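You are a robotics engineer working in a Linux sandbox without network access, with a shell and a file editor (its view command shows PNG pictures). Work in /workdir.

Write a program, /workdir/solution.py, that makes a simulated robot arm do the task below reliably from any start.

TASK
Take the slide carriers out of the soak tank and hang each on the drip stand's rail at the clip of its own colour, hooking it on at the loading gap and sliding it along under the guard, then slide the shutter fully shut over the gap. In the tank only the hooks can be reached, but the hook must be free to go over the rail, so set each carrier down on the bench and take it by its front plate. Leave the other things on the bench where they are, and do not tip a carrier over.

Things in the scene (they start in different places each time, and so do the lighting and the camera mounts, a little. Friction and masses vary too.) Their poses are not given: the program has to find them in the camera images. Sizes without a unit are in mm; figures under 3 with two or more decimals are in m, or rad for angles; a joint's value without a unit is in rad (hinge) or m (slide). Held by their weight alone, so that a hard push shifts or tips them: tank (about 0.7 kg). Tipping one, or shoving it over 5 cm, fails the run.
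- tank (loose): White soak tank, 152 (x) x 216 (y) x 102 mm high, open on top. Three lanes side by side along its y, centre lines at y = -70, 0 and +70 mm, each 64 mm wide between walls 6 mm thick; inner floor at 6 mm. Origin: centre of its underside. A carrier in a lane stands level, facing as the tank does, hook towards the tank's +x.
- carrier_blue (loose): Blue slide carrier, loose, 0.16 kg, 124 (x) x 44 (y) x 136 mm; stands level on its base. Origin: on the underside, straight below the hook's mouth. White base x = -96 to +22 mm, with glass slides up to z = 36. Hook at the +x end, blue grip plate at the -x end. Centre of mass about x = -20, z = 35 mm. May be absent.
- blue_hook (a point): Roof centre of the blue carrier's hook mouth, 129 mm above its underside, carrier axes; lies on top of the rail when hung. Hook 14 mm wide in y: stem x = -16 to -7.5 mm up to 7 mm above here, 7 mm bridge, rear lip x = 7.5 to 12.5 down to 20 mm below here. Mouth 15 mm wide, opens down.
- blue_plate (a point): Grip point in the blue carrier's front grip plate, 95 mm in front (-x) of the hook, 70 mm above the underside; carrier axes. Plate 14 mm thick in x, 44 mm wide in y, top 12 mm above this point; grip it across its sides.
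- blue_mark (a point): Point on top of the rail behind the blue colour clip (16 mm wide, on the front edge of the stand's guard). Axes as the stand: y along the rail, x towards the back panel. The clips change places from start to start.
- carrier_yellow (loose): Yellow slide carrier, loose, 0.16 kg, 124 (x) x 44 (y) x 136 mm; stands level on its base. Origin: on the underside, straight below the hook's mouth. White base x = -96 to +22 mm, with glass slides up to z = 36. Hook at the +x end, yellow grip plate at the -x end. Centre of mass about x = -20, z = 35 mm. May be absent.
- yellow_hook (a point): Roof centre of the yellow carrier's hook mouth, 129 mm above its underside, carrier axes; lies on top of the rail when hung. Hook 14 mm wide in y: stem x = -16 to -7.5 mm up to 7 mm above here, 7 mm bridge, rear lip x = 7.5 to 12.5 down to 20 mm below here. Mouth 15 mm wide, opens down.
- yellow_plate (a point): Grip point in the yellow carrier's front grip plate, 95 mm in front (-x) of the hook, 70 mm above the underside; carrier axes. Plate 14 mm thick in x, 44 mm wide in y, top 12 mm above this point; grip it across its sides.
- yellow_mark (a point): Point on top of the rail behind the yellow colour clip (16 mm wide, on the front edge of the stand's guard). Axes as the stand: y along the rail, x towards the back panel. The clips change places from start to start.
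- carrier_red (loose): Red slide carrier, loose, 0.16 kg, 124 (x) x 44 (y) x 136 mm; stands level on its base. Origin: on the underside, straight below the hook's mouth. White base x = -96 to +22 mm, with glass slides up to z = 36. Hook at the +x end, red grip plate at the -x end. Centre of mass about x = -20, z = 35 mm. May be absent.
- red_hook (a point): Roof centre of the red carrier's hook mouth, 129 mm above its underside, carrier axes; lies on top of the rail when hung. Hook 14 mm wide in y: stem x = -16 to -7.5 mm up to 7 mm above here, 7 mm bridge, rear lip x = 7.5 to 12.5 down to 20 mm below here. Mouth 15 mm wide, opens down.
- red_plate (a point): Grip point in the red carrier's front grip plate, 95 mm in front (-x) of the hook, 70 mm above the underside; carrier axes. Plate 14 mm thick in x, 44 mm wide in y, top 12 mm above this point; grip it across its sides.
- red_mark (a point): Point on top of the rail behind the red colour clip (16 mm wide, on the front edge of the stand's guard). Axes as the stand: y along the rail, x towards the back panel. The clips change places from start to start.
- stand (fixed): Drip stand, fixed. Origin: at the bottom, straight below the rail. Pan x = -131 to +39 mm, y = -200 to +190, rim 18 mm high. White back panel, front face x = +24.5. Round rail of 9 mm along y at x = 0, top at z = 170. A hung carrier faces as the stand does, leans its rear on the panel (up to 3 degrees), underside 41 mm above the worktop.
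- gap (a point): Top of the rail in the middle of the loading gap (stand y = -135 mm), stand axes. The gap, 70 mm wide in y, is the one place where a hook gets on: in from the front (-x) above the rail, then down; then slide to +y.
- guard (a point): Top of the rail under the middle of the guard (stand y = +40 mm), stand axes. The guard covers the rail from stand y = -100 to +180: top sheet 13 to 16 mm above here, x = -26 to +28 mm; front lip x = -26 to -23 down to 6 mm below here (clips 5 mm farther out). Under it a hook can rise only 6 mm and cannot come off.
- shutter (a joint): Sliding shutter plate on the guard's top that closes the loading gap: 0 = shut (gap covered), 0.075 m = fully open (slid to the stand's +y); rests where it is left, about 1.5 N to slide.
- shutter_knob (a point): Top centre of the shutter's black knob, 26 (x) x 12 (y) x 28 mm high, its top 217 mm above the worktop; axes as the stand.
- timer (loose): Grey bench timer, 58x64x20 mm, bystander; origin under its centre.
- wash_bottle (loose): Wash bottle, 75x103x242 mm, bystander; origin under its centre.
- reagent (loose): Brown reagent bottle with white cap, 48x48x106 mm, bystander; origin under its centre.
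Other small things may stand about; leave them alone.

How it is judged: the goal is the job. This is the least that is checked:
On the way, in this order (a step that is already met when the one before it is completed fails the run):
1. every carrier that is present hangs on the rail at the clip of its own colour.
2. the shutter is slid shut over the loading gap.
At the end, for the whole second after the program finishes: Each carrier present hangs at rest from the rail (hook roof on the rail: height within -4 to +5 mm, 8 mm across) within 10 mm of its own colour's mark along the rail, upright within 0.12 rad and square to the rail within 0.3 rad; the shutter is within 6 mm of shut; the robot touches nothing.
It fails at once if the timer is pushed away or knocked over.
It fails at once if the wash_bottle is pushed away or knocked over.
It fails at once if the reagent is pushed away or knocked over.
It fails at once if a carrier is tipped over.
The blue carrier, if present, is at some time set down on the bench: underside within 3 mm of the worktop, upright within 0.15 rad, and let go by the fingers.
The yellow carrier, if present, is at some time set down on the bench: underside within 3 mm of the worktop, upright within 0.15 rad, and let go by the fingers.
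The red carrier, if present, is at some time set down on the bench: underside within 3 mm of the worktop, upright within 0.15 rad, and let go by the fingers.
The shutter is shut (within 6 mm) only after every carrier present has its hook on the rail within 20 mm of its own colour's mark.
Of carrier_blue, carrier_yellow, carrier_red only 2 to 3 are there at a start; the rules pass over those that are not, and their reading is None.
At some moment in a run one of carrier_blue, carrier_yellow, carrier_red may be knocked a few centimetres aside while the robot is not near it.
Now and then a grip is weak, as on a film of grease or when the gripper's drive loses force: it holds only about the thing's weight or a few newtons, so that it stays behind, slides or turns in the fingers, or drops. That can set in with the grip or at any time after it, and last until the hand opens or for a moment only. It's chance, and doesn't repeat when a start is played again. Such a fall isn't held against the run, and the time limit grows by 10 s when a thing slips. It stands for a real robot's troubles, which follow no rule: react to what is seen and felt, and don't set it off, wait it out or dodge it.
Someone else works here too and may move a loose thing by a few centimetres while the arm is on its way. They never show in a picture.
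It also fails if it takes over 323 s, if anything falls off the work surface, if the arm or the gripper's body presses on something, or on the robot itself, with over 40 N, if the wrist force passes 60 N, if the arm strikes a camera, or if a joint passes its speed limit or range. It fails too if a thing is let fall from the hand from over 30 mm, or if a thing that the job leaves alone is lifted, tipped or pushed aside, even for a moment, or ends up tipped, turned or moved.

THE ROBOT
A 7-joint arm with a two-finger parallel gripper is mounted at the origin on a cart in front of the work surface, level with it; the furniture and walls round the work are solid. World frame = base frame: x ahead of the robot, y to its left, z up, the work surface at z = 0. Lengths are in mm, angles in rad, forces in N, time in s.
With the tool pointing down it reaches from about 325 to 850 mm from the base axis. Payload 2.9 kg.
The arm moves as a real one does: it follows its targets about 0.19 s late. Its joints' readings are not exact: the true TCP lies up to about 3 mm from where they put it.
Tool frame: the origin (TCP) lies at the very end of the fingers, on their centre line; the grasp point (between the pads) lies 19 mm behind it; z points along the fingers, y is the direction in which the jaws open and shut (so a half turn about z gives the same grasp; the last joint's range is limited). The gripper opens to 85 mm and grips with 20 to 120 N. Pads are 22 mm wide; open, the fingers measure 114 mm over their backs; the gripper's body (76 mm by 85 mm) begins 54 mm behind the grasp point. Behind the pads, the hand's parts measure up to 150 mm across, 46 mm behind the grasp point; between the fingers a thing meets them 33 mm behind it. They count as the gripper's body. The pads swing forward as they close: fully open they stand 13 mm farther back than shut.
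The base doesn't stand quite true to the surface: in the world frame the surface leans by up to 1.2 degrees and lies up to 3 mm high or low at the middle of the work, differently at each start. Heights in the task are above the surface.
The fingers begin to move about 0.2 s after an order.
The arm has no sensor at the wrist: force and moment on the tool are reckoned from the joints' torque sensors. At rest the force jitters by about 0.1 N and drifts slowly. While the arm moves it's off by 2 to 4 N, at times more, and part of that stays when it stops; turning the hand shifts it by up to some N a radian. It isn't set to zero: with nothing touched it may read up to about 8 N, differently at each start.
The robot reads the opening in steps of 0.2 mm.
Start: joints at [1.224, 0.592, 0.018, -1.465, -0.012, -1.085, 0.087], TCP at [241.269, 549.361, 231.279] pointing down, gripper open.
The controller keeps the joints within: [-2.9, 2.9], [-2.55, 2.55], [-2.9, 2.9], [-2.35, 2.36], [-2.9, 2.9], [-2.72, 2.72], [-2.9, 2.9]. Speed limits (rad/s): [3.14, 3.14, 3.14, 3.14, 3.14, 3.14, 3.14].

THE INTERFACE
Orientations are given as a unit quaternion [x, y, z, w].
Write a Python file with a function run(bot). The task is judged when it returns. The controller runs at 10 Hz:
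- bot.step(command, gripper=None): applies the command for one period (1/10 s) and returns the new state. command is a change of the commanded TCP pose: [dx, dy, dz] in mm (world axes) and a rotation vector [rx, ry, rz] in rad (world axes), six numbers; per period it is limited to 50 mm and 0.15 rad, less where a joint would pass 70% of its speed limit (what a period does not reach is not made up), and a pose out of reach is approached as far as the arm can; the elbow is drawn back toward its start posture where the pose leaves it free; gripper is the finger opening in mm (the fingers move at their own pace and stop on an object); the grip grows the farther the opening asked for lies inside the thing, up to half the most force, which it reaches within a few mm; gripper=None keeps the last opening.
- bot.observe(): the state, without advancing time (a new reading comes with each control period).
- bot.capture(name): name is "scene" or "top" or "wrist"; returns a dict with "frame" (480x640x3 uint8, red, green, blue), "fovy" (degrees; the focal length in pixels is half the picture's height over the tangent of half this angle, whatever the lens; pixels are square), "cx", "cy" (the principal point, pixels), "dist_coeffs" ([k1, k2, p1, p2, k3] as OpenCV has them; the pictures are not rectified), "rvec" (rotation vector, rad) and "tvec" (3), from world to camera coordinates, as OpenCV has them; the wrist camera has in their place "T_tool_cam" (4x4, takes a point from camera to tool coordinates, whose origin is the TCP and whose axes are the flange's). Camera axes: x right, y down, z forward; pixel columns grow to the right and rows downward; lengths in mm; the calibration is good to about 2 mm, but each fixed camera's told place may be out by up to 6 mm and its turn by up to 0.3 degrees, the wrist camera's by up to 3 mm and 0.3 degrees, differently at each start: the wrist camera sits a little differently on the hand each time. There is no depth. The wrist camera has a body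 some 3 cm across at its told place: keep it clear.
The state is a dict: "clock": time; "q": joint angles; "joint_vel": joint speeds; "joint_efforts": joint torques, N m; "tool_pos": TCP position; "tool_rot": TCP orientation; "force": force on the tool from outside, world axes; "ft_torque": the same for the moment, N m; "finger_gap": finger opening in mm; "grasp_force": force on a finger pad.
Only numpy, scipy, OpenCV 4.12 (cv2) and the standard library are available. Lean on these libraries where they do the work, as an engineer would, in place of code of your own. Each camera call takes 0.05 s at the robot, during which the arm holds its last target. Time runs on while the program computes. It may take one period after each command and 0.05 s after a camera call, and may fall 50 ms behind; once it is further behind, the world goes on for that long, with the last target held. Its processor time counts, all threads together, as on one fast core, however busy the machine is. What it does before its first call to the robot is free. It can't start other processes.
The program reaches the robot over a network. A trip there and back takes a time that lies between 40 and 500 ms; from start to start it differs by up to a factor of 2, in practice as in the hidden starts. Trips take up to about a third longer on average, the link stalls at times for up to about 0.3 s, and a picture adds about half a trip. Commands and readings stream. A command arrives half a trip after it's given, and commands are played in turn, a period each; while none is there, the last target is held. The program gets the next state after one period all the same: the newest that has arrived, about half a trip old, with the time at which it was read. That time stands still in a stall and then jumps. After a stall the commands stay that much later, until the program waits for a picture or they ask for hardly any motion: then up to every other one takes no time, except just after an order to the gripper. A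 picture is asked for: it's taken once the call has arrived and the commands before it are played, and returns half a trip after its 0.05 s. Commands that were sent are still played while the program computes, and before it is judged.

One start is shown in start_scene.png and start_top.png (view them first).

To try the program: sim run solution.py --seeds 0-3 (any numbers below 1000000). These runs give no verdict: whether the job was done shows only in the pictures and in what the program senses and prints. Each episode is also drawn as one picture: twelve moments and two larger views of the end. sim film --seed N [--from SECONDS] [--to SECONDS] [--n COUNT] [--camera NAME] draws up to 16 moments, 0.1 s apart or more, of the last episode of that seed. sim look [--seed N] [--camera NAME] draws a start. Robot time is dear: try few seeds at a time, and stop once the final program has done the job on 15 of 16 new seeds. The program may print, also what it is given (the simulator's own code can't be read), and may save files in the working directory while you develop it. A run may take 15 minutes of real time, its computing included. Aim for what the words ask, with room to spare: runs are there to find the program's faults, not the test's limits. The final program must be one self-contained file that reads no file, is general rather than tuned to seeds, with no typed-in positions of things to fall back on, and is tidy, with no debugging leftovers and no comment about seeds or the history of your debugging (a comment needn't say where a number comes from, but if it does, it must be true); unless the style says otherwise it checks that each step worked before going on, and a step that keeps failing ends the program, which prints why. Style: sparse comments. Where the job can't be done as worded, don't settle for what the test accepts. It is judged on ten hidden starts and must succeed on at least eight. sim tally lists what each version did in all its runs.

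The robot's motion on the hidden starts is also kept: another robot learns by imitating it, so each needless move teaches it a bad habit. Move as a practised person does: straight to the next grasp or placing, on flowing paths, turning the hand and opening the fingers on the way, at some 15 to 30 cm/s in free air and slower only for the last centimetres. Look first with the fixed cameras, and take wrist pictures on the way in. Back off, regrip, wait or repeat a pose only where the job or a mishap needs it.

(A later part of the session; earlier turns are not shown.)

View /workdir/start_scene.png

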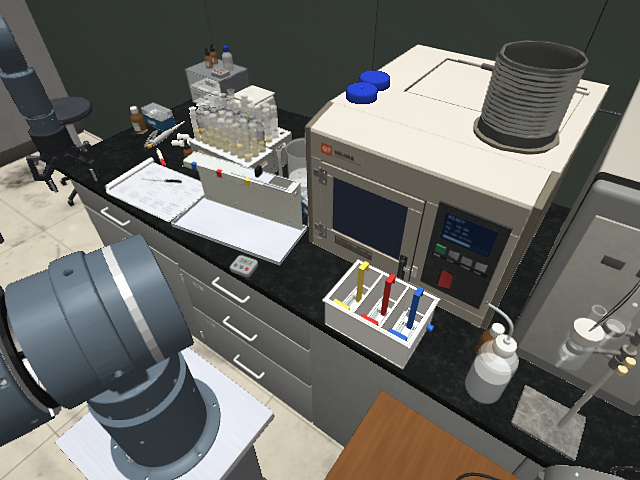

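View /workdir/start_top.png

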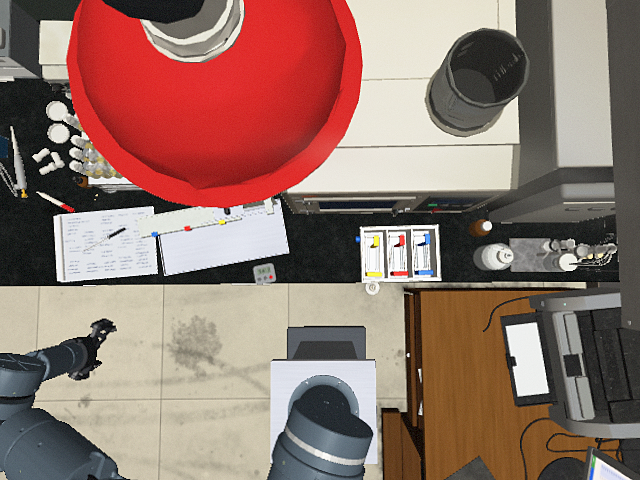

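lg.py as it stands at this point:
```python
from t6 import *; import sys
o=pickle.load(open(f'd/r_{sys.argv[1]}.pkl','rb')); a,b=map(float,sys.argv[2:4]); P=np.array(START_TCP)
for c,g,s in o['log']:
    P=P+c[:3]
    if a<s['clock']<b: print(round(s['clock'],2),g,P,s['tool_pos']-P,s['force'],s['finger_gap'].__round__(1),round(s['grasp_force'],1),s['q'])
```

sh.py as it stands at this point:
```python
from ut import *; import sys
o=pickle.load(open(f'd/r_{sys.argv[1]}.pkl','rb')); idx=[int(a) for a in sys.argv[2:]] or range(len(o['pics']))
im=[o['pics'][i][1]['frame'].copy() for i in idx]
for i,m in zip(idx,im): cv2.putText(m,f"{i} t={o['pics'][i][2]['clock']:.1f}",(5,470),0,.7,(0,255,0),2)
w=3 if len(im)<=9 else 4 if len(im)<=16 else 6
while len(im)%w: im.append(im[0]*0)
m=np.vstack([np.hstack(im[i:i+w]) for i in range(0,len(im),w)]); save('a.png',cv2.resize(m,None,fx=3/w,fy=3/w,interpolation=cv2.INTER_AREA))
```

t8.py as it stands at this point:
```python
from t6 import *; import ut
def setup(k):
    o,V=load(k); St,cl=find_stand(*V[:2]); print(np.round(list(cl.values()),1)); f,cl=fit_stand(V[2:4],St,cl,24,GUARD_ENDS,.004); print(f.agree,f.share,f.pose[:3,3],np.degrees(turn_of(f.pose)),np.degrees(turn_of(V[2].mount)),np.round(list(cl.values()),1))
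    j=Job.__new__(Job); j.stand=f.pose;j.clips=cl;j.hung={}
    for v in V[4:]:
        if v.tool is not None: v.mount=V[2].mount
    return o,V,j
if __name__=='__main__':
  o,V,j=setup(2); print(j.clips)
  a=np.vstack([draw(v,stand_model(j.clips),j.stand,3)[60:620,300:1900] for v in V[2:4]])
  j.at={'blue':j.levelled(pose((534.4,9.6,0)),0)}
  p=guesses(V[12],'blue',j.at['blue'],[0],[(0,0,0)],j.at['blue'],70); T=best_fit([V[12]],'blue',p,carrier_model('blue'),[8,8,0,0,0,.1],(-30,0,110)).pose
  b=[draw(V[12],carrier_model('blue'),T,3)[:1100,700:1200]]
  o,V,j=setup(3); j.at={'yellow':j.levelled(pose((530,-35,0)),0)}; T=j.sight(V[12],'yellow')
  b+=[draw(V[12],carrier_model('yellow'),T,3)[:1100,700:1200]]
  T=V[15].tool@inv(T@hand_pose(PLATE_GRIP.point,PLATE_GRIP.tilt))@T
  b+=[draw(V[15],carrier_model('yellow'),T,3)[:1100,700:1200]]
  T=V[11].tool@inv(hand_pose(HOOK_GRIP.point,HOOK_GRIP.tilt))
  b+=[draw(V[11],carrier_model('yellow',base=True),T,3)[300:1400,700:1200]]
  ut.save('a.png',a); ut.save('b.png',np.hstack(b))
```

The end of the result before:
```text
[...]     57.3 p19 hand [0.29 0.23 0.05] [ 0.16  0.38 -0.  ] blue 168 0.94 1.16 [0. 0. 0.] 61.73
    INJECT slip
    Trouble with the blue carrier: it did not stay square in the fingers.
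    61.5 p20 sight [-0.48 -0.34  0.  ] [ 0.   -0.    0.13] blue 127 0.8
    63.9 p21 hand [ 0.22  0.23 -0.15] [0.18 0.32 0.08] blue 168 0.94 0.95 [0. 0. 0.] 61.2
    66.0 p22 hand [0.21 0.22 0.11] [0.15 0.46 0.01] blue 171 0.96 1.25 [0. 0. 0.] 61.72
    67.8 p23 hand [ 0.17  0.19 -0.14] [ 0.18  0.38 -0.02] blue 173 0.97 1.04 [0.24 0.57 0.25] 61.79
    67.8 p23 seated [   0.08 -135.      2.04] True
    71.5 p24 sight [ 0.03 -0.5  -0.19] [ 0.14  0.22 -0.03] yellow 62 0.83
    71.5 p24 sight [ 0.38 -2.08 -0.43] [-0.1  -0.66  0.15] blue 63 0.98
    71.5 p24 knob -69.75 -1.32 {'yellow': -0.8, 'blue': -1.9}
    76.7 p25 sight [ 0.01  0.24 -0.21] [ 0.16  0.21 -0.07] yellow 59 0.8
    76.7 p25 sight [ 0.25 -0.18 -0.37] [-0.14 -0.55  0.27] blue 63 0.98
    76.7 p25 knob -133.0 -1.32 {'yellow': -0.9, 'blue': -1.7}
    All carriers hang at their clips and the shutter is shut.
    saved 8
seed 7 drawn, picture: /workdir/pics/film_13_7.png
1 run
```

```bash
cd /workdir && python3 lg.py 8 22.5 28 | cut -c1-120; python3 lg.py 8 35 42 | cut -c1-120; python3 sh.py 8 9 10 11 12 13 14 24 25 15
```

View /workdir/a.png

```text
22.52 None [526.01 138.06 116.56] [-13.51  -2.88   6.63] [-0.98 -5.43 -1.14] 43.0 61.8 [ 0.45  0.57 -0.15 -1.98  0.27 -0
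22.62 None [526.11 138.15 112.3 ] [-7.98 -1.74 10.59] [-0.75 -4.5  -0.92] 43.0 61.8 [ 0.45  0.57 -0.15 -1.96  0.26 -0.35
22.73 None [526.14 138.22 108.09] [-3.29 -2.74 13.24] [ 0.18 -4.5  -0.53] 43.0 61.8 [ 0.45  0.58 -0.15 -1.95  0.26 -0.35
22.82 None [526.17 138.28 103.89] [-2.61 -1.8  14.12] [ 0.67 -4.49 -0.12] 43.0 61.8 [ 0.44  0.59 -0.15 -1.95  0.26 -0.35
22.93 None [526.2  138.34 100.26] [-2.93 -0.99 13.47] [ 3.01 -4.3   1.76] 43.0 61.9 [ 0.44  0.6  -0.14 -1.95  0.26 -0.35
23.02 None [526.21 138.37  98.22] [-1.72 -0.78 11.89] [-0.45 -5.21 -0.15] 43.0 61.9 [ 0.44  0.6  -0.14 -1.95  0.26 -0.34
23.12 None [526.22 138.38  97.73] [1.7  0.01 9.24] [-0.57 -5.09  0.35] 43.0 61.9 [ 0.43  0.61 -0.13 -1.95  0.26 -0.32 -0
23.23 None [526.22 138.38  97.73] [3.43 0.55 6.15] [-1.43 -5.33  0.79] 43.0 62.0 [ 0.43  0.62 -0.13 -1.95  0.26 -0.31 -0
23.32 None [526.22 138.38  97.73] [2.3  0.5  2.84] [ 1.13 -5.06 -0.57] 43.0 61.9 [ 0.43  0.62 -0.13 -1.95  0.26 -0.31 -0
23.41 None [526.22 138.38  97.73] [1.12 0.12 1.2 ] [ 0.8  -4.69 -0.66] 43.0 61.9 [ 0.43  0.62 -0.12 -1.96  0.27 -0.3  -0
23.67 44.6 [526.22 138.38  97.73] [0.47 0.11 0.4 ] [ 1.   -4.76 -0.69] 43.0 61.9 [ 0.43  0.62 -0.12 -1.96  0.27 -0.3  -0
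23.76 44.6 [526.22 138.38  97.73] [0.33 0.1  0.32] [ 1.22 -4.67 -0.76] 43.0 61.9 [ 0.43  0.62 -0.12 -1.96  0.27 -0.3  -0
23.86 44.6 [526.22 138.38  97.73] [0.27 0.09 0.25] [ 0.75 -4.59  0.65] 44.4 0.0 [ 0.43  0.62 -0.12 -1.96  0.27 -0.3  -0.
23.97 44.6 [526.22 138.38  97.73] [0.61 0.1  0.43] [ 0.7  -4.64  0.55] 44.5 0.0 [ 0.42  0.62 -0.12 -1.96  0.27 -0.3  -0.
24.07 None [525.28 141.41  97.77] [ 1.58 -2.84  0.37] [ 0.57 -4.74  0.47] 44.5 0.0 [ 0.42  0.62 -0.12 -1.96  0.27 -0.3  
24.16 None [523.55 146.99  97.85] [ 3.26 -8.4   0.23] [ 0.64 -4.64  0.35] 44.5 0.0 [ 0.42  0.62 -0.12 -1.96  0.27 -0.3  
24.27 None [521.16 154.71  97.95] [  5.62 -15.95   0.18] [ 0.99 -5.81  0.73] 44.5 0.0 [ 0.43  0.62 -0.12 -1.96  0.27 -0.
24.36 None [518.55 163.12  98.07] [  6.09 -18.63  -0.9 ] [-0.06 -7.92  1.71] 44.5 2.9 [ 0.44  0.63 -0.12 -1.96  0.27 -0.
24.47 None [515.62 172.6   98.2 ] [  5.68 -20.81  -1.48] [ 1.31 -7.66 -0.41] 44.5 2.6 [ 0.46  0.63 -0.13 -1.96  0.27 -0.
24.56 None [511.99 184.32  98.36] [  6.46 -26.01  -1.56] [ 1.66 -7.4   0.1 ] 44.5 2.7 [ 0.49  0.63 -0.14 -1.96  0.27 -0.
24.67 None [507.83 197.75  98.55] [  7.21 -30.16  -1.54] [ 5.23 -7.79  2.8 ] 44.5 6.7 [ 0.52  0.63 -0.15 -1.96  0.27 -0.
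24.76 None [503.54 211.59  98.74] [  8.3  -34.91  -1.45] [ 7.03 -8.45  3.68] 44.5 9.6 [ 0.55  0.64 -0.16 -1.96  0.27 -0.
24.85 None [499.25 225.44  98.93] [  9.13 -37.27  -1.6 ] [ 5.86 -8.19  3.14] 44.5 9.3 [ 0.58  0.64 -0.18 -1.95  0.27 -0.
24.97 None [494.96 239.29  99.12] [  8.76 -35.48  -1.82] [ 5.08 -7.75  3.28] 44.5 9.1 [ 0.63  0.65 -0.19 -1.95  0.27 -0.
25.07 None [490.67 253.14  99.32] [  9.01 -35.48  -2.05] [ 1.61 -8.23  2.  ] 44.5 8.8 [ 0.67  0.66 -0.2  -1.94  0.27 -0.
25.17 None [486.38 266.99  99.51] [  9.31 -35.51  -2.24] [-1.18 -9.09  3.02] 44.5 9.1 [ 0.71  0.67 -0.22 -1.93  0.27 -0.
25.27 None [482.09 280.84  99.7 ] [  9.41 -36.08  -2.28] [-0.42 -9.32  3.91] 44.5 9.2 [ 0.75  0.67 -0.23 -1.92  0.27 -0.
25.36 None [477.8  294.69  99.89] [  9.72 -37.18  -2.3 ] [-0.25 -9.96  5.58] 44.5 9.5 [ 0.79  0.68 -0.24 -1.91  0.27 -0.
25.47 None [473.51 308.54 100.08] [  9.36 -36.22  -2.29] [ -0.79 -11.85   8.2 ] 44.7 9.9 [ 0.83  0.69 -0.26 -1.9   0.27 
25.56 None [469.23 322.36 100.27] [  9.7 -37.6  -2.3] [ -0.79 -10.18   7.62] 44.7 9.5 [ 0.86  0.7  -0.27 -1.89  0.27 -0.
25.66 None [465.18 335.43 100.45] [  9.9  -38.85  -1.62] [ -3.52 -21.13  22.62] 44.7 21.0 [ 0.89  0.71 -0.28 -1.87  0.27
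25.76 None [473.48 301.43 100.12] [-1.41  7.5  -0.27] [ -3.52 -23.98  27.51] 44.7 26.2 [ 0.93  0.72 -0.29 -1.86  0.27 -0
25.86 None [474.87 295.75 100.06] [-4.7  27.07  0.34] [  2.94 -11.69  25.33] 44.7 19.3 [ 0.95  0.72 -0.29 -1.85  0.26 -0
25.96 56.736 [474.87 295.75 100.06] [-4.79 20.9  -2.04] [-12.81  -0.02  25.62] 44.7 25.9 [ 0.94  0.72 -0.29 -1.85  0.26 
26.07 56.736 [474.87 295.75 100.06] [-4.79  9.84 -4.39] [-8.75  2.93 14.91] 44.7 33.6 [ 0.91  0.72 -0.28 -1.87  0.26 -0.
26.17 56.736 [474.87 295.75 100.06] [-3.55  4.78 -4.31] [-0.33 -2.87  1.45] 48.2 0.0 [ 0.9   0.71 -0.27 -1.87  0.25 -0.3
26.27 56.736 [474.87 295.75 100.06] [-3.58  0.98 -5.14] [-0.69 -3.19  0.34] 56.6 0.0 [ 0.89  0.71 -0.27 -1.88  0.25 -0.3
26.37 None [474.07 295.45 103.13] [-1.84  1.15 -7.1 ] [-0.71 -3.4   0.16] 56.6 0.0 [ 0.89  0.71 -0.26 -1.88  0.24 -0.33 
26.47 None [472.47 294.85 109.23] [  0.92   1.51 -10.97] [-0.73 -3.9  -0.65] 56.6 0.0 [ 0.88  0.7  -0.26 -1.88  0.24 -0.
26.57 None [469.8  293.86 119.41] [  4.67   2.38 -17.77] [-0.21 -4.64 -1.38] 56.6 0.0 [ 0.88  0.69 -0.26 -1.88  0.23 -0.
26.67 None [466.11 292.15 133.48] [  9.59   5.19 -26.34] [ 1.17 -5.36 -1.69] 56.6 0.0 [ 0.88  0.68 -0.26 -1.89  0.23 -0.
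26.76 None [461.73 288.67 150.05] [ 11.1    6.93 -36.19] [ 1.3  -4.45 -2.33] 56.6 0.0 [ 0.89  0.67 -0.26 -1.89  0.22 -0.
26.87 None [457.32 282.3  166.46] [ 11.9   10.06 -38.85] [ 1.89 -4.81 -1.88] 56.6 0.0 [ 0.9   0.64 -0.28 -1.89  0.21 -0.
26.96 None [453.38 272.91 180.86] [ 12.14  16.93 -38.66] [ 1.09 -5.1  -1.49] 56.6 0.0 [ 0.91  0.62 -0.3  -1.89  0.2  -0.
27.06 85 [449.74 260.92 193.84] [ 11.35  24.69 -35.  ] [ 1.29 -4.31 -1.08] 56.6 0.0 [ 0.93  0.58 -0.32 -1.89  0.19 -0.43
27.16 85 [445.92 246.74 207.35] [ 11.03  31.4  -33.01] [ 0.85 -3.58 -0.36] 56.6 0.0 [ 0.95  0.55 -0.34 -1.9   0.18 -0.46
27.27 85 [441.8  231.26 221.9 ] [ 10.52  34.86 -33.01] [ 0.97 -5.09 -0.6 ] 60.3 0.0 [ 0.96  0.53 -0.37 -1.9   0.17 -0.49
27.36 85 [437.67 215.75 236.47] [ 10.77  38.12 -35.8 ] [ 1.07 -4.09 -0.92] 73.2 0.0 [ 0.98  0.5  -0.39 -1.9   0.17 -0.52
27.47 85 [433.89 201.52 249.85] [ 10.09  36.42 -34.27] [ 0.2  -4.09 -1.19] 84.9 0.0 [ 0.99  0.47 -0.42 -1.91  0.15 -0.55
27.57 85 [430.71 189.58 261.07] [  9.23  33.31 -31.02] [ 0.38 -4.26 -0.97] 85.1 0.0 [ 1.01  0.45 -0.46 -1.91  0.14 -0.59
27.67 85 [428.24 180.3  269.79] [  7.85  28.21 -25.85] [ 0.59 -5.17 -0.63] 85.1 0.0 [ 1.02  0.42 -0.48 -1.91  0.12 -0.62
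27.77 85 [426.47 173.67 276.02] [  6.14  22.12 -19.93] [ 0.5  -5.27  0.1 ] 85.1 0.0 [ 1.03  0.39 -0.51 -1.91  0.11 -0.65
27.86 85 [425.42 169.69 279.76] [  4.18  16.41 -15.09] [ 0.64 -5.34  0.32] 85.1 0.0 [ 1.04  0.38 -0.53 -1.91  0.1  -0.67
27.97 85 [424.97 168.03 281.32] [ 1.89  9.38 -9.29] [ 0.61 -5.32  0.2 ] 85.1 0.0 [ 1.04  0.36 -0.54 -1.91  0.08 -0.69  0
35.07 None [426.25 313.43 279.55] [-1.25  0.58  2.14] [ 0.1  -5.83  0.75] 85.1 0.0 [ 1.16  0.44 -0.41 -1.74 -0.02 -0.81 
35.17 None [428.97 312.43 275.39] [-4.07  1.44  6.16] [ 0.12 -5.36  1.15] 85.1 0.0 [ 1.16  0.44 -0.41 -1.74 -0.02 -0.81 
35.27 None [433.49 310.76 268.46] [-9.88 -0.04 10.5 ] [-0.3  -5.62  1.22] 85.1 0.0 [ 1.16  0.44 -0.41 -1.75 -0.02 -0.8  
35.36 None [439.84 308.42 258.75] [-13.38   2.39  17.51] [-1.11 -5.99  2.23] 85.1 0.0 [ 1.15  0.44 -0.4  -1.76 -0.03 -0.
35.47 None [447.99 305.41 246.27] [-16.35   5.04  25.4 ] [-0.98 -5.91  2.2 ] 85.1 0.0 [ 1.14  0.44 -0.4  -1.78 -0.03 -0.
35.57 None [457.68 301.83 231.44] [-20.12   7.1   34.46] [-1.05 -5.71  2.44] 85.1 0.0 [ 1.13  0.44 -0.4  -1.81 -0.04 -0.
35.66 None [468.14 297.97 215.42] [-23.28   9.18  42.13] [-1.15 -5.26  2.7 ] 85.1 0.0 [ 1.12  0.45 -0.39 -1.84 -0.05 -0.
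35.76 30 [478.34 294.21 199.81] [-24.6   10.13  44.3 ] [-1.75 -5.21  2.05] 85.1 0.0 [ 1.11  0.46 -0.39 -1.87 -0.05 -0.54
35.86 30 [487.41 290.94 186.  ] [-23.85   9.97  42.7 ] [-1.52 -5.56  2.02] 85.1 0.0 [ 1.08  0.48 -0.38 -1.91 -0.06 -0.45
35.95 30 [495.5  288.69 174.23] [-22.78   8.87  40.15] [-0.94 -4.75  1.23] 82.6 0.0 [ 1.06  0.5  -0.38 -1.95 -0.06 -0.36
36.06 30 [503.03 287.94 164.4 ] [-20.13   5.89  34.19] [-1.49 -4.88  1.58] 68.2 0.0 [ 1.03  0.53 -0.36 -1.99 -0.06 -0.26
36.17 30 [509.35 288.5  157.14] [-16.91   2.57  28.03] [-0.18 -5.59  2.6 ] 52.4 0.0 [ 1.01  0.56 -0.36 -2.02 -0.06 -0.16
36.27 30 [513.97 289.59 152.39] [-13.37   0.58  22.55] [-0.81 -5.74  2.37] 36.9 0.0 [ 0.99  0.58 -0.36 -2.04 -0.06 -0.08
36.37 30 [517.55 290.7  148.93] [-12.     2.3   16.18] [-0.55 -5.89  2.03] 30.0 0.0 [ 0.99  0.61 -0.36 -2.06 -0.05 -0.02
36.47 30 [520.88 291.77 145.76] [-10.86   3.51  11.84] [-1.84 -4.88  2.49] 30.0 0.0 [ 0.99  0.64 -0.36 -2.06 -0.03  0.04
36.57 30 [524.21 292.85 142.58] [-8.52  0.63 10.57] [-1.87 -5.23  1.93] 30.0 0.0 [ 0.99  0.66 -0.37 -2.07 -0.01  0.08  0
36.66 30 [527.54 293.92 139.4 ] [-7.97 -0.38 10.57] [-1.8  -5.55  1.72] 30.0 0.0 [ 0.99  0.68 -0.37 -2.07  0.01  0.11  0
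36.76 30 [530.88 295.   136.23] [-7.81 -0.03 10.74] [-1.5  -5.94  2.26] 30.0 0.0 [ 0.99  0.69 -0.37 -2.07  0.03  0.14  0
36.86 30 [534.21 296.08 133.05] [-7.78  0.22 10.77] [-2.35 -5.89  1.93] 30.0 0.0 [ 1.    0.71 -0.37 -2.07  0.06  0.17  0
36.96 30 [537.54 297.15 129.87] [-7.7   0.19 10.73] [-2.32 -5.53  2.33] 30.0 0.0 [ 1.    0.72 -0.37 -2.07  0.08  0.2   0
37.07 30 [540.87 298.23 126.7 ] [-6.87 -0.66 10.99] [-1.92 -6.26  2.1 ] 30.0 0.0 [ 1.    0.74 -0.37 -2.08  0.1   0.23  0
37.17 30 [544.2  299.3  123.52] [-6.26 -1.62 11.99] [-1.55 -5.78  1.48] 30.0 0.0 [ 1.    0.75 -0.37 -2.08  0.13  0.27  0
37.26 30 [547.53 300.38 120.34] [-6.52 -1.61 12.94] [-1.14 -6.75  1.76] 30.0 0.0 [ 1.    0.77 -0.37 -2.08  0.15  0.29  0
37.37 30 [550.86 301.45 117.17] [-7.58  1.27 12.42] [-0.93 -6.42  2.38] 30.0 0.0 [ 1.    0.78 -0.36 -2.08  0.17  0.33  0
37.46 30 [554.1  302.5  114.08] [-7.87  1.57 12.54] [-1.74 -6.05  2.6 ] 30.0 0.0 [ 0.99  0.79 -0.36 -2.08  0.19  0.36  0
37.56 30 [556.68 303.33 111.62] [-7.13  2.03 11.81] [-1.73 -5.52  1.93] 30.0 0.0 [ 0.99  0.81 -0.35 -2.08  0.2   0.39  0
37.66 30 [557.95 303.74 110.41] [-5.16  2.77  9.82] [-1.42 -5.74  1.5 ] 30.0 0.0 [ 0.98  0.82 -0.34 -2.09  0.22  0.42  0
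37.77 30 [558.21 303.83 110.16] [-2.44  2.31  6.17] [-0.98 -4.98  1.23] 30.0 0.0 [ 0.97  0.83 -0.33 -2.09  0.24  0.45  0
37.85 14 [558.21 303.83 110.16] [-1.46  1.34  2.76] [-1.17 -5.07  1.26] 30.0 0.0 [ 0.97  0.84 -0.32 -2.09  0.25  0.46  0
37.97 14 [558.21 303.83 110.16] [-0.64  0.56  0.49] [-0.91 -4.94  1.16] 30.0 0.0 [ 0.96  0.85 -0.31 -2.09  0.27  0.47  0
38.07 14 [558.21 303.83 110.16] [-0.22  0.23 -0.09] [-0.8  -4.59  1.47] 26.5 0.0 [ 0.96  0.85 -0.31 -2.09  0.28  0.48  0
38.17 14 [558.21 303.83 110.16] [-0.46 -0.29 -1.5 ] [-0.23 -3.83  2.19] 14.2 0.0 [ 0.96  0.85 -0.3  -2.09  0.28  0.48  0
38.26 None [557.32 306.7  110.2 ] [ 0.18 -3.65 -2.79] [-0.49 -4.15  2.13] 14.0 0.3 [ 0.95  0.85 -0.3  -2.09  0.29  0.48 
38.37 None [555.67 312.04 110.27] [ 1.67 -9.43 -3.83] [ 0.23 -4.11  3.23] 14.0 0.8 [ 0.95  0.85 -0.3  -2.09  0.3   0.48 
38.41 None [553.36 319.51 110.37] [  3.51 -16.99  -4.13] [-0.34 -4.37  1.14] 14.0 0.1 [ 0.95  0.85 -0.29 -2.09  0.3   0.
38.56 None [550.84 327.64 110.49] [  5.63 -25.95  -2.43] [ 0.29 -7.62 -1.28] 14.0 1.2 [ 0.95  0.84 -0.29 -2.09  0.32  0.
38.66 None [548.05 336.64 110.61] [  5.22 -23.33  -2.66] [ 0.15 -6.55 -0.57] 14.0 0.5 [ 0.97  0.84 -0.29 -2.07  0.34  0.
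38.77 None [544.63 347.67 110.76] [  6.75 -21.93   0.65] [ 0.64 -6.89 -0.4 ] 14.0 0.6 [ 1.    0.84 -0.3  -2.06  0.37  0.
38.87 None [540.9  359.71 110.93] [  9.4  -24.92   4.68] [ 0.31 -7.58  1.02] 14.0 0.5 [ 1.03  0.84 -0.32 -2.04  0.39  0.
38.96 None [537.76 369.86 111.07] [ 10.09 -26.45   4.63] [-1.32 -9.52  6.42] 14.0 3.7 [ 1.06  0.85 -0.33 -2.02  0.42  0.
39.07 None [535.6  376.83 111.17] [  9.18 -22.14   4.66] [ -1.07 -11.24  10.4 ] 14.0 5.5 [ 1.09  0.87 -0.35 -1.99  0.45 
39.16 None [534.26 381.15 111.23] [  7.59 -16.49   4.76] [ -1.   -11.17  12.22] 14.0 6.1 [ 1.12  0.88 -0.37 -1.97  0.48 
39.27 None [533.62 383.22 111.26] [ 5.3  -8.99  4.88] [ -1.46 -11.71  12.5 ] 14.0 6.4 [ 1.15  0.89 -0.39 -1.95  0.5   0.
39.36 None [533.48 383.7  111.26] [ 3.71 -3.95  4.93] [ -1.71 -11.52  12.68] 14.0 6.9 [ 1.17  0.9  -0.4  -1.94  0.51  0.
39.46 None [533.48 383.7  111.26] [ 2.55 -0.36  4.99] [ -1.23 -11.71  12.75] 14.0 6.8 [ 1.18  0.91 -0.41 -1.94  0.51  0.
39.55 None [533.48 383.7  111.26] [2.03 1.21 5.02] [ -1.2  -11.57  12.37] 14.0 6.8 [ 1.19  0.91 -0.41 -1.93  0.52  0.33 
39.67 30 [533.48 383.7  111.26] [1.81 1.79 5.05] [ -0.57 -11.19  11.61] 14.0 6.6 [ 1.19  0.91 -0.42 -1.93  0.52  0.33  0
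39.76 30 [533.48 383.7  111.26] [1.78 1.82 5.08] [ -0.02 -10.62  11.08] 14.0 6.3 [ 1.19  0.91 -0.42 -1.93  0.52  0.33  0
39.87 30 [533.48 383.7  111.26] [0.76 1.93 3.96] [-0.66 -5.84  1.89] 17.7 0.0 [ 1.19  0.91 -0.42 -1.93  0.51  0.32  0.2 
39.96 30 [533.48 383.7  111.26] [-0.65  2.11  2.16] [-0.57 -6.07  2.34] 29.6 0.0 [ 1.19  0.91 -0.42 -1.93  0.51  0.32  0
40.07 None [531.84 383.17 112.82] [ 1.12  2.33 -0.47] [-0.8  -5.69  2.28] 30.0 0.0 [ 1.19  0.92 -0.42 -1.93  0.51  0.32 
40.17 None [528.58 382.12 115.93] [ 4.84  2.62 -3.8 ] [-0.36 -4.96  2.22] 30.0 0.0 [ 1.2   0.92 -0.42 -1.93  0.5   0.32 
40.27 None [523.27 380.4  121.  ] [  8.36   2.31 -10.15] [ 0.25 -3.97  2.34] 30.0 0.0 [ 1.2   0.92 -0.42 -1.93  0.5   0.
40.37 None [516.52 378.22 127.43] [ 10.87   0.33 -19.49] [ 0.   -4.78  0.59] 30.0 0.0 [ 1.2   0.92 -0.43 -1.93  0.49  0.
40.47 None [509.28 375.89 134.33] [ 13.88   1.21 -22.96] [ 0.32 -4.74 -0.35] 30.0 0.0 [ 1.21  0.9  -0.44 -1.93  0.48  0.
40.57 None [502.01 373.54 141.26] [ 15.75   2.13 -23.56] [ 0.43 -5.23 -0.94] 30.0 0.0 [ 1.21  0.88 -0.46 -1.92  0.47  0.
40.66 None [494.83 371.2  148.11] [ 17.04   2.88 -23.82] [ 0.58 -5.27 -0.53] 30.0 0.0 [ 1.22  0.86 -0.47 -1.91  0.46  0.
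40.76 None [488.08 368.19 154.54] [ 16.84   3.89 -23.05] [ 0.97 -5.41 -0.9 ] 30.0 0.0 [ 1.23  0.84 -0.49 -1.9   0.44  0.
40.87 None [482.42 362.53 159.88] [ 14.79   7.15 -20.83] [ 1.07 -5.47 -0.7 ] 30.0 0.0 [ 1.23  0.81 -0.5  -1.89  0.42 -0.
40.97 None [478.71 352.99 163.3 ] [ 11.69  13.9  -17.59] [ 1.04 -4.98 -0.59] 30.0 0.0 [ 1.23  0.79 -0.51 -1.88  0.41 -0.
41.06 None [477.16 340.28 164.61] [  7.06  23.32 -13.33] [ 0.93 -5.51 -0.95] 30.0 0.0 [ 1.23  0.77 -0.51 -1.88  0.39 -0.
41.16 34 [476.84 324.61 164.7 ] [ 2.15 35.91 -7.55] [-0.74 -4.95 -0.88] 30.0 0.0 [ 1.23  0.74 -0.51 -1.88  0.37 -0.16  0
41.27 34 [476.78 305.03 164.49] [ 5.2  44.21  1.03] [ 0.26 -3.59  2.09] 30.0 0.0 [ 1.21  0.72 -0.51 -1.89  0.36 -0.17  0
41.36 34 [476.7  281.74 164.23] [ 2.47 50.9   1.  ] [-0.37 -3.56  1.58] 32.4 0.0 [ 1.19  0.7  -0.5  -1.91  0.35 -0.17  0
41.47 34 [476.62 256.51 163.96] [-2.47 53.98 -1.6 ] [-0.44 -3.74  0.48] 34.0 0.0 [ 1.15  0.67 -0.48 -1.95  0.34 -0.16  0
41.57 34 [476.54 230.87 163.68] [-1.6  58.51 -0.87] [-1.52 -2.69  0.8 ] 34.0 0.0 [ 1.11  0.64 -0.46 -1.99  0.34 -0.14  0
41.66 34 [476.45 205.22 163.4 ] [-1.56 62.26 -0.75] [-0.88 -2.95  0.55] 34.0 0.0 [ 1.06  0.61 -0.44 -2.02  0.33 -0.12  0
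41.76 34 [476.37 179.58 163.12] [-1.59 62.94 -0.57] [ 0.13 -3.7  -0.1 ] 34.0 0.0 [ 1.    0.58 -0.42 -2.06  0.32 -0.1   0
41.87 34 [476.29 153.93 162.84] [-1.64 61.14 -0.41] [ 0.07 -3.91  0.31] 34.0 0.0 [ 0.92  0.55 -0.38 -2.11  0.31 -0.08  0
41.96 34 [476.2  128.29 162.56] [-1.74 63.45 -0.31] [-0.03 -3.64  0.1 ] 34.0 0.0 [ 0.85  0.52 -0.35 -2.14  0.3  -0.06  0
```

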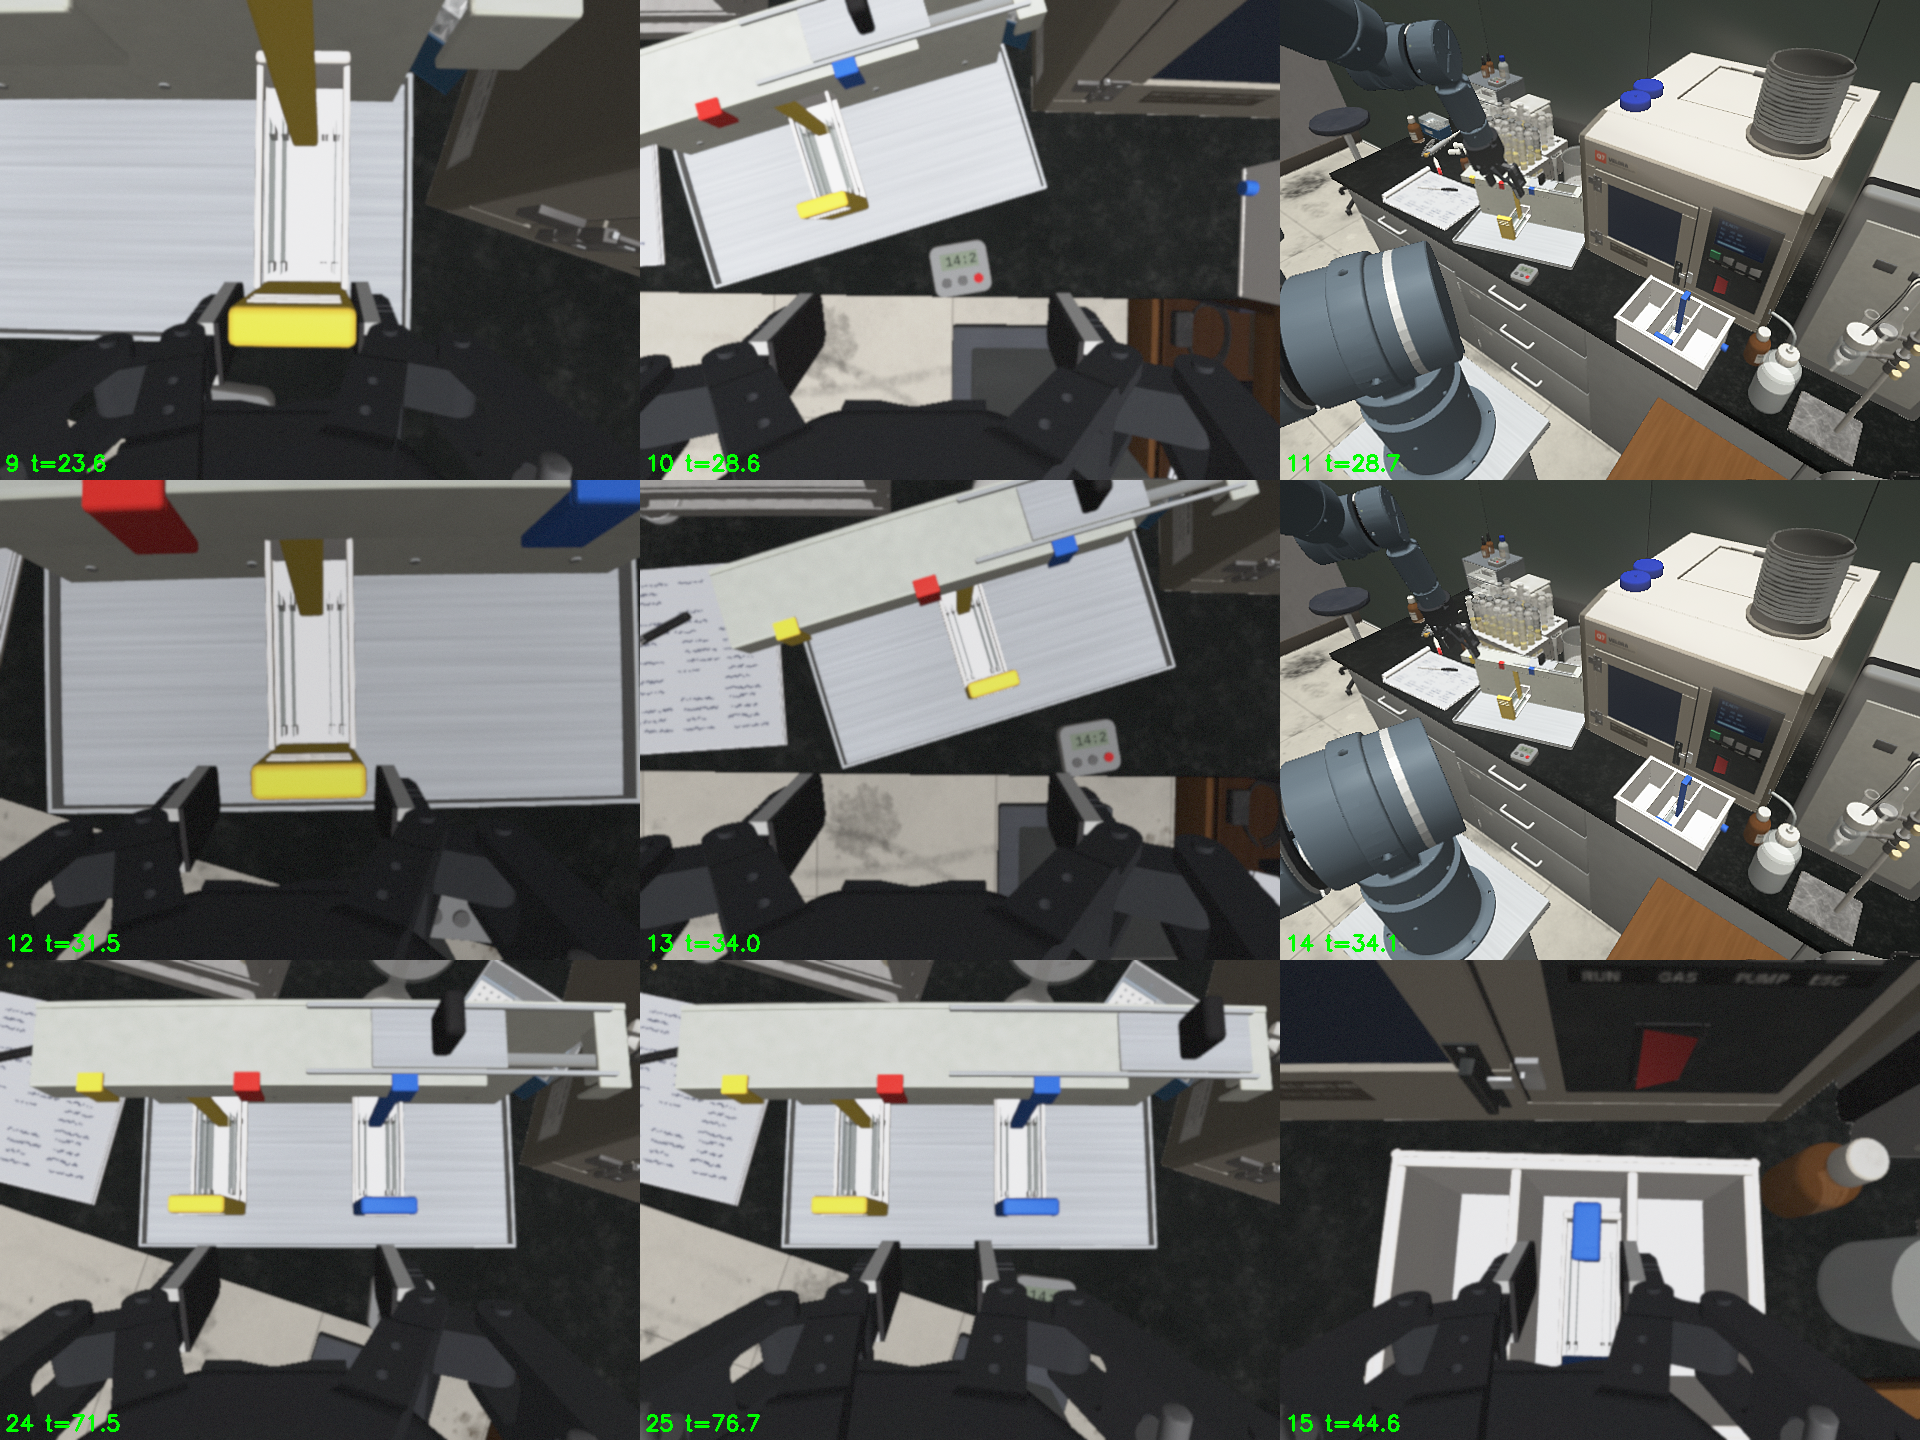

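```bash
cd /workdir && cat > t15.py <<'E'
from t8 import *; import sys
for k in map(int,sys.argv[1:]):
    o,V,j=setup(k); P=np.array(START_TCP); rows=[]
    for c,g,s in o['log']:
        P=P+c[:3]; rows.append((s['clock'],apply(inv(j.stand),P),apply(inv(j.stand),s['tool_pos']),j.stand[:3,:3].T@s['force'],s['grasp_force'],s['finger_gap']))
    seg=[]
    for r in rows:
        if 85<r[1][2]<100 and -96<r[1][0]<-84 and r[1][1]>-140 and r[4]>20: seg.append(r)
        elif seg:
            if seg[-1][1][1]-seg[0][1][1]>50:
                i=max(i for i,q in enumerate(seg) if q[1][1]<seg[0][1][1]+1); seg=seg[i:]
                e=np.array([q[2]-q[1] for q in seg]); f=np.array([q[3] for q in seg]); f-=f[0]
                print('  t',round(seg[0][0]),'to',round(seg[-1][1][1]),'ex',e[:,0].min().round(1),e[:,0].max().round(1),'ez',e[:,2].min().round(1),e[:,2].max().round(1),'f',f.min(0),f.max(0),'end',e[-1])
            seg=[]
E
python3 t15.py 4 5 6 7 8
```

```text
[144.6  40.8 -55.2]
824 0.9809523809523809 [583.72 321.88   2.02] [ 0.33 -1.03  5.89] [ 0.03 -0.05  0.31] [144.3  41.2 -54.3]
  t 31 to 145 ex -2.2 1.7 ez -3.2 1.2 f [-7.45 -3.09 -2.68] [1.09 1.48 4.1 ] end [ 0.01  0.75 -0.47]
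  t 56 to 42 ex -2.4 1.4 ez -2.0 1.2 f [-2.19 -2.92 -2.21] [0.87 0.   0.  ] end [ 0.79 -1.43  0.19]
  t 85 to -54 ex -1.8 0.9 ez -1.4 2.1 f [-1.92 -2.57 -2.1 ] [0.05 0.1  0.43] end [ 0.84 -2.05  0.53]
[144.9  44.  -50. ]
804 0.95260663507109 [573.7  320.19  -0.31] [-0.18  0.72 13.53] [0.02 0.07 0.13] [142.2  42.  -51.1]
  t 33 to 142 ex -2.7 1.7 ez -4.4 2.3 f [-9.77 -3.35 -1.79] [1.62 1.18 6.74] end [ 1.69  0.31 -4.41]
  t 64 to 42 ex -2.7 1.2 ez -1.8 0.8 f [-1.22 -4.11 -3.25] [1.26 0.05 0.91] end [ 1.14 -2.3   0.46]
  t 85 to -51 ex -2.4 1.0 ez -2.1 0.7 f [-1.22 -3.02 -3.24] [0.18 0.12 1.36] end [ 0.52 -1.49  0.26]
[-49.   48.  142.2]
814 0.9621749408983451 [558.59 314.11   5.05] [ 1.   -0.16 16.18] [0.02 0.14 0.4 ] [-49.4  47.1 137.9]
  t 31 to 139 ex -3.0 2.5 ez -4.7 2.1 f [-5.87 -3.89 -1.91] [0.76 0.93 5.71] end [ 1.4   0.54 -4.66]
  t 59 to 48 ex -3.1 1.2 ez -1.8 0.8 f [-2.38 -3.94 -2.07] [2.06 0.   1.69] end [ 1.07 -2.65  0.51]
  t 80 to -49 ex -3.1 1.5 ez -1.9 0.8 f [-1.38 -3.83 -1.85] [0.53 0.21 0.98] end [ 0.26 -0.93  0.03]
[ 44.3 -56.1 139.8]
796 0.9590361445783132 [577.33 323.23   5.5 ] [0.27 0.78 7.86] [-0.01  0.09  0.15] [ 45.3 -55.2 140.9]
  t 33 to 143 ex -2.5 2.7 ez -5.6 2.3 f [-8.32 -3.37 -3.06] [1.33 0.12 4.52] end [ 1.26  0.61 -5.6 ]
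  t 60 to 47 ex -2.3 1.7 ez -1.8 1.0 f [-2.66 -3.16 -3.  ] [0.39 0.14 0.  ] end [ 0.4  -0.8  -0.26]
  t 87 to -54 ex -1.8 0.8 ez -1.6 0.6 f [-0.94 -2.89 -3.42] [0.66 0.06 0.06] end [ 0.75 -2.02  0.44]
[-49.9 139.9  45.3]
801 0.9558472553699284 [572.3  297.13   7.77] [ 0.88 -0.55 17.1 ] [-0.    0.2   0.16] [-50.3 138.6  44.1]
  t 68 to -52 ex -2.5 0.9 ez -1.4 0.6 f [-0.29 -3.54 -2.09] [4.4  0.   1.51] end [ 0.23 -0.89 -0.09]
```

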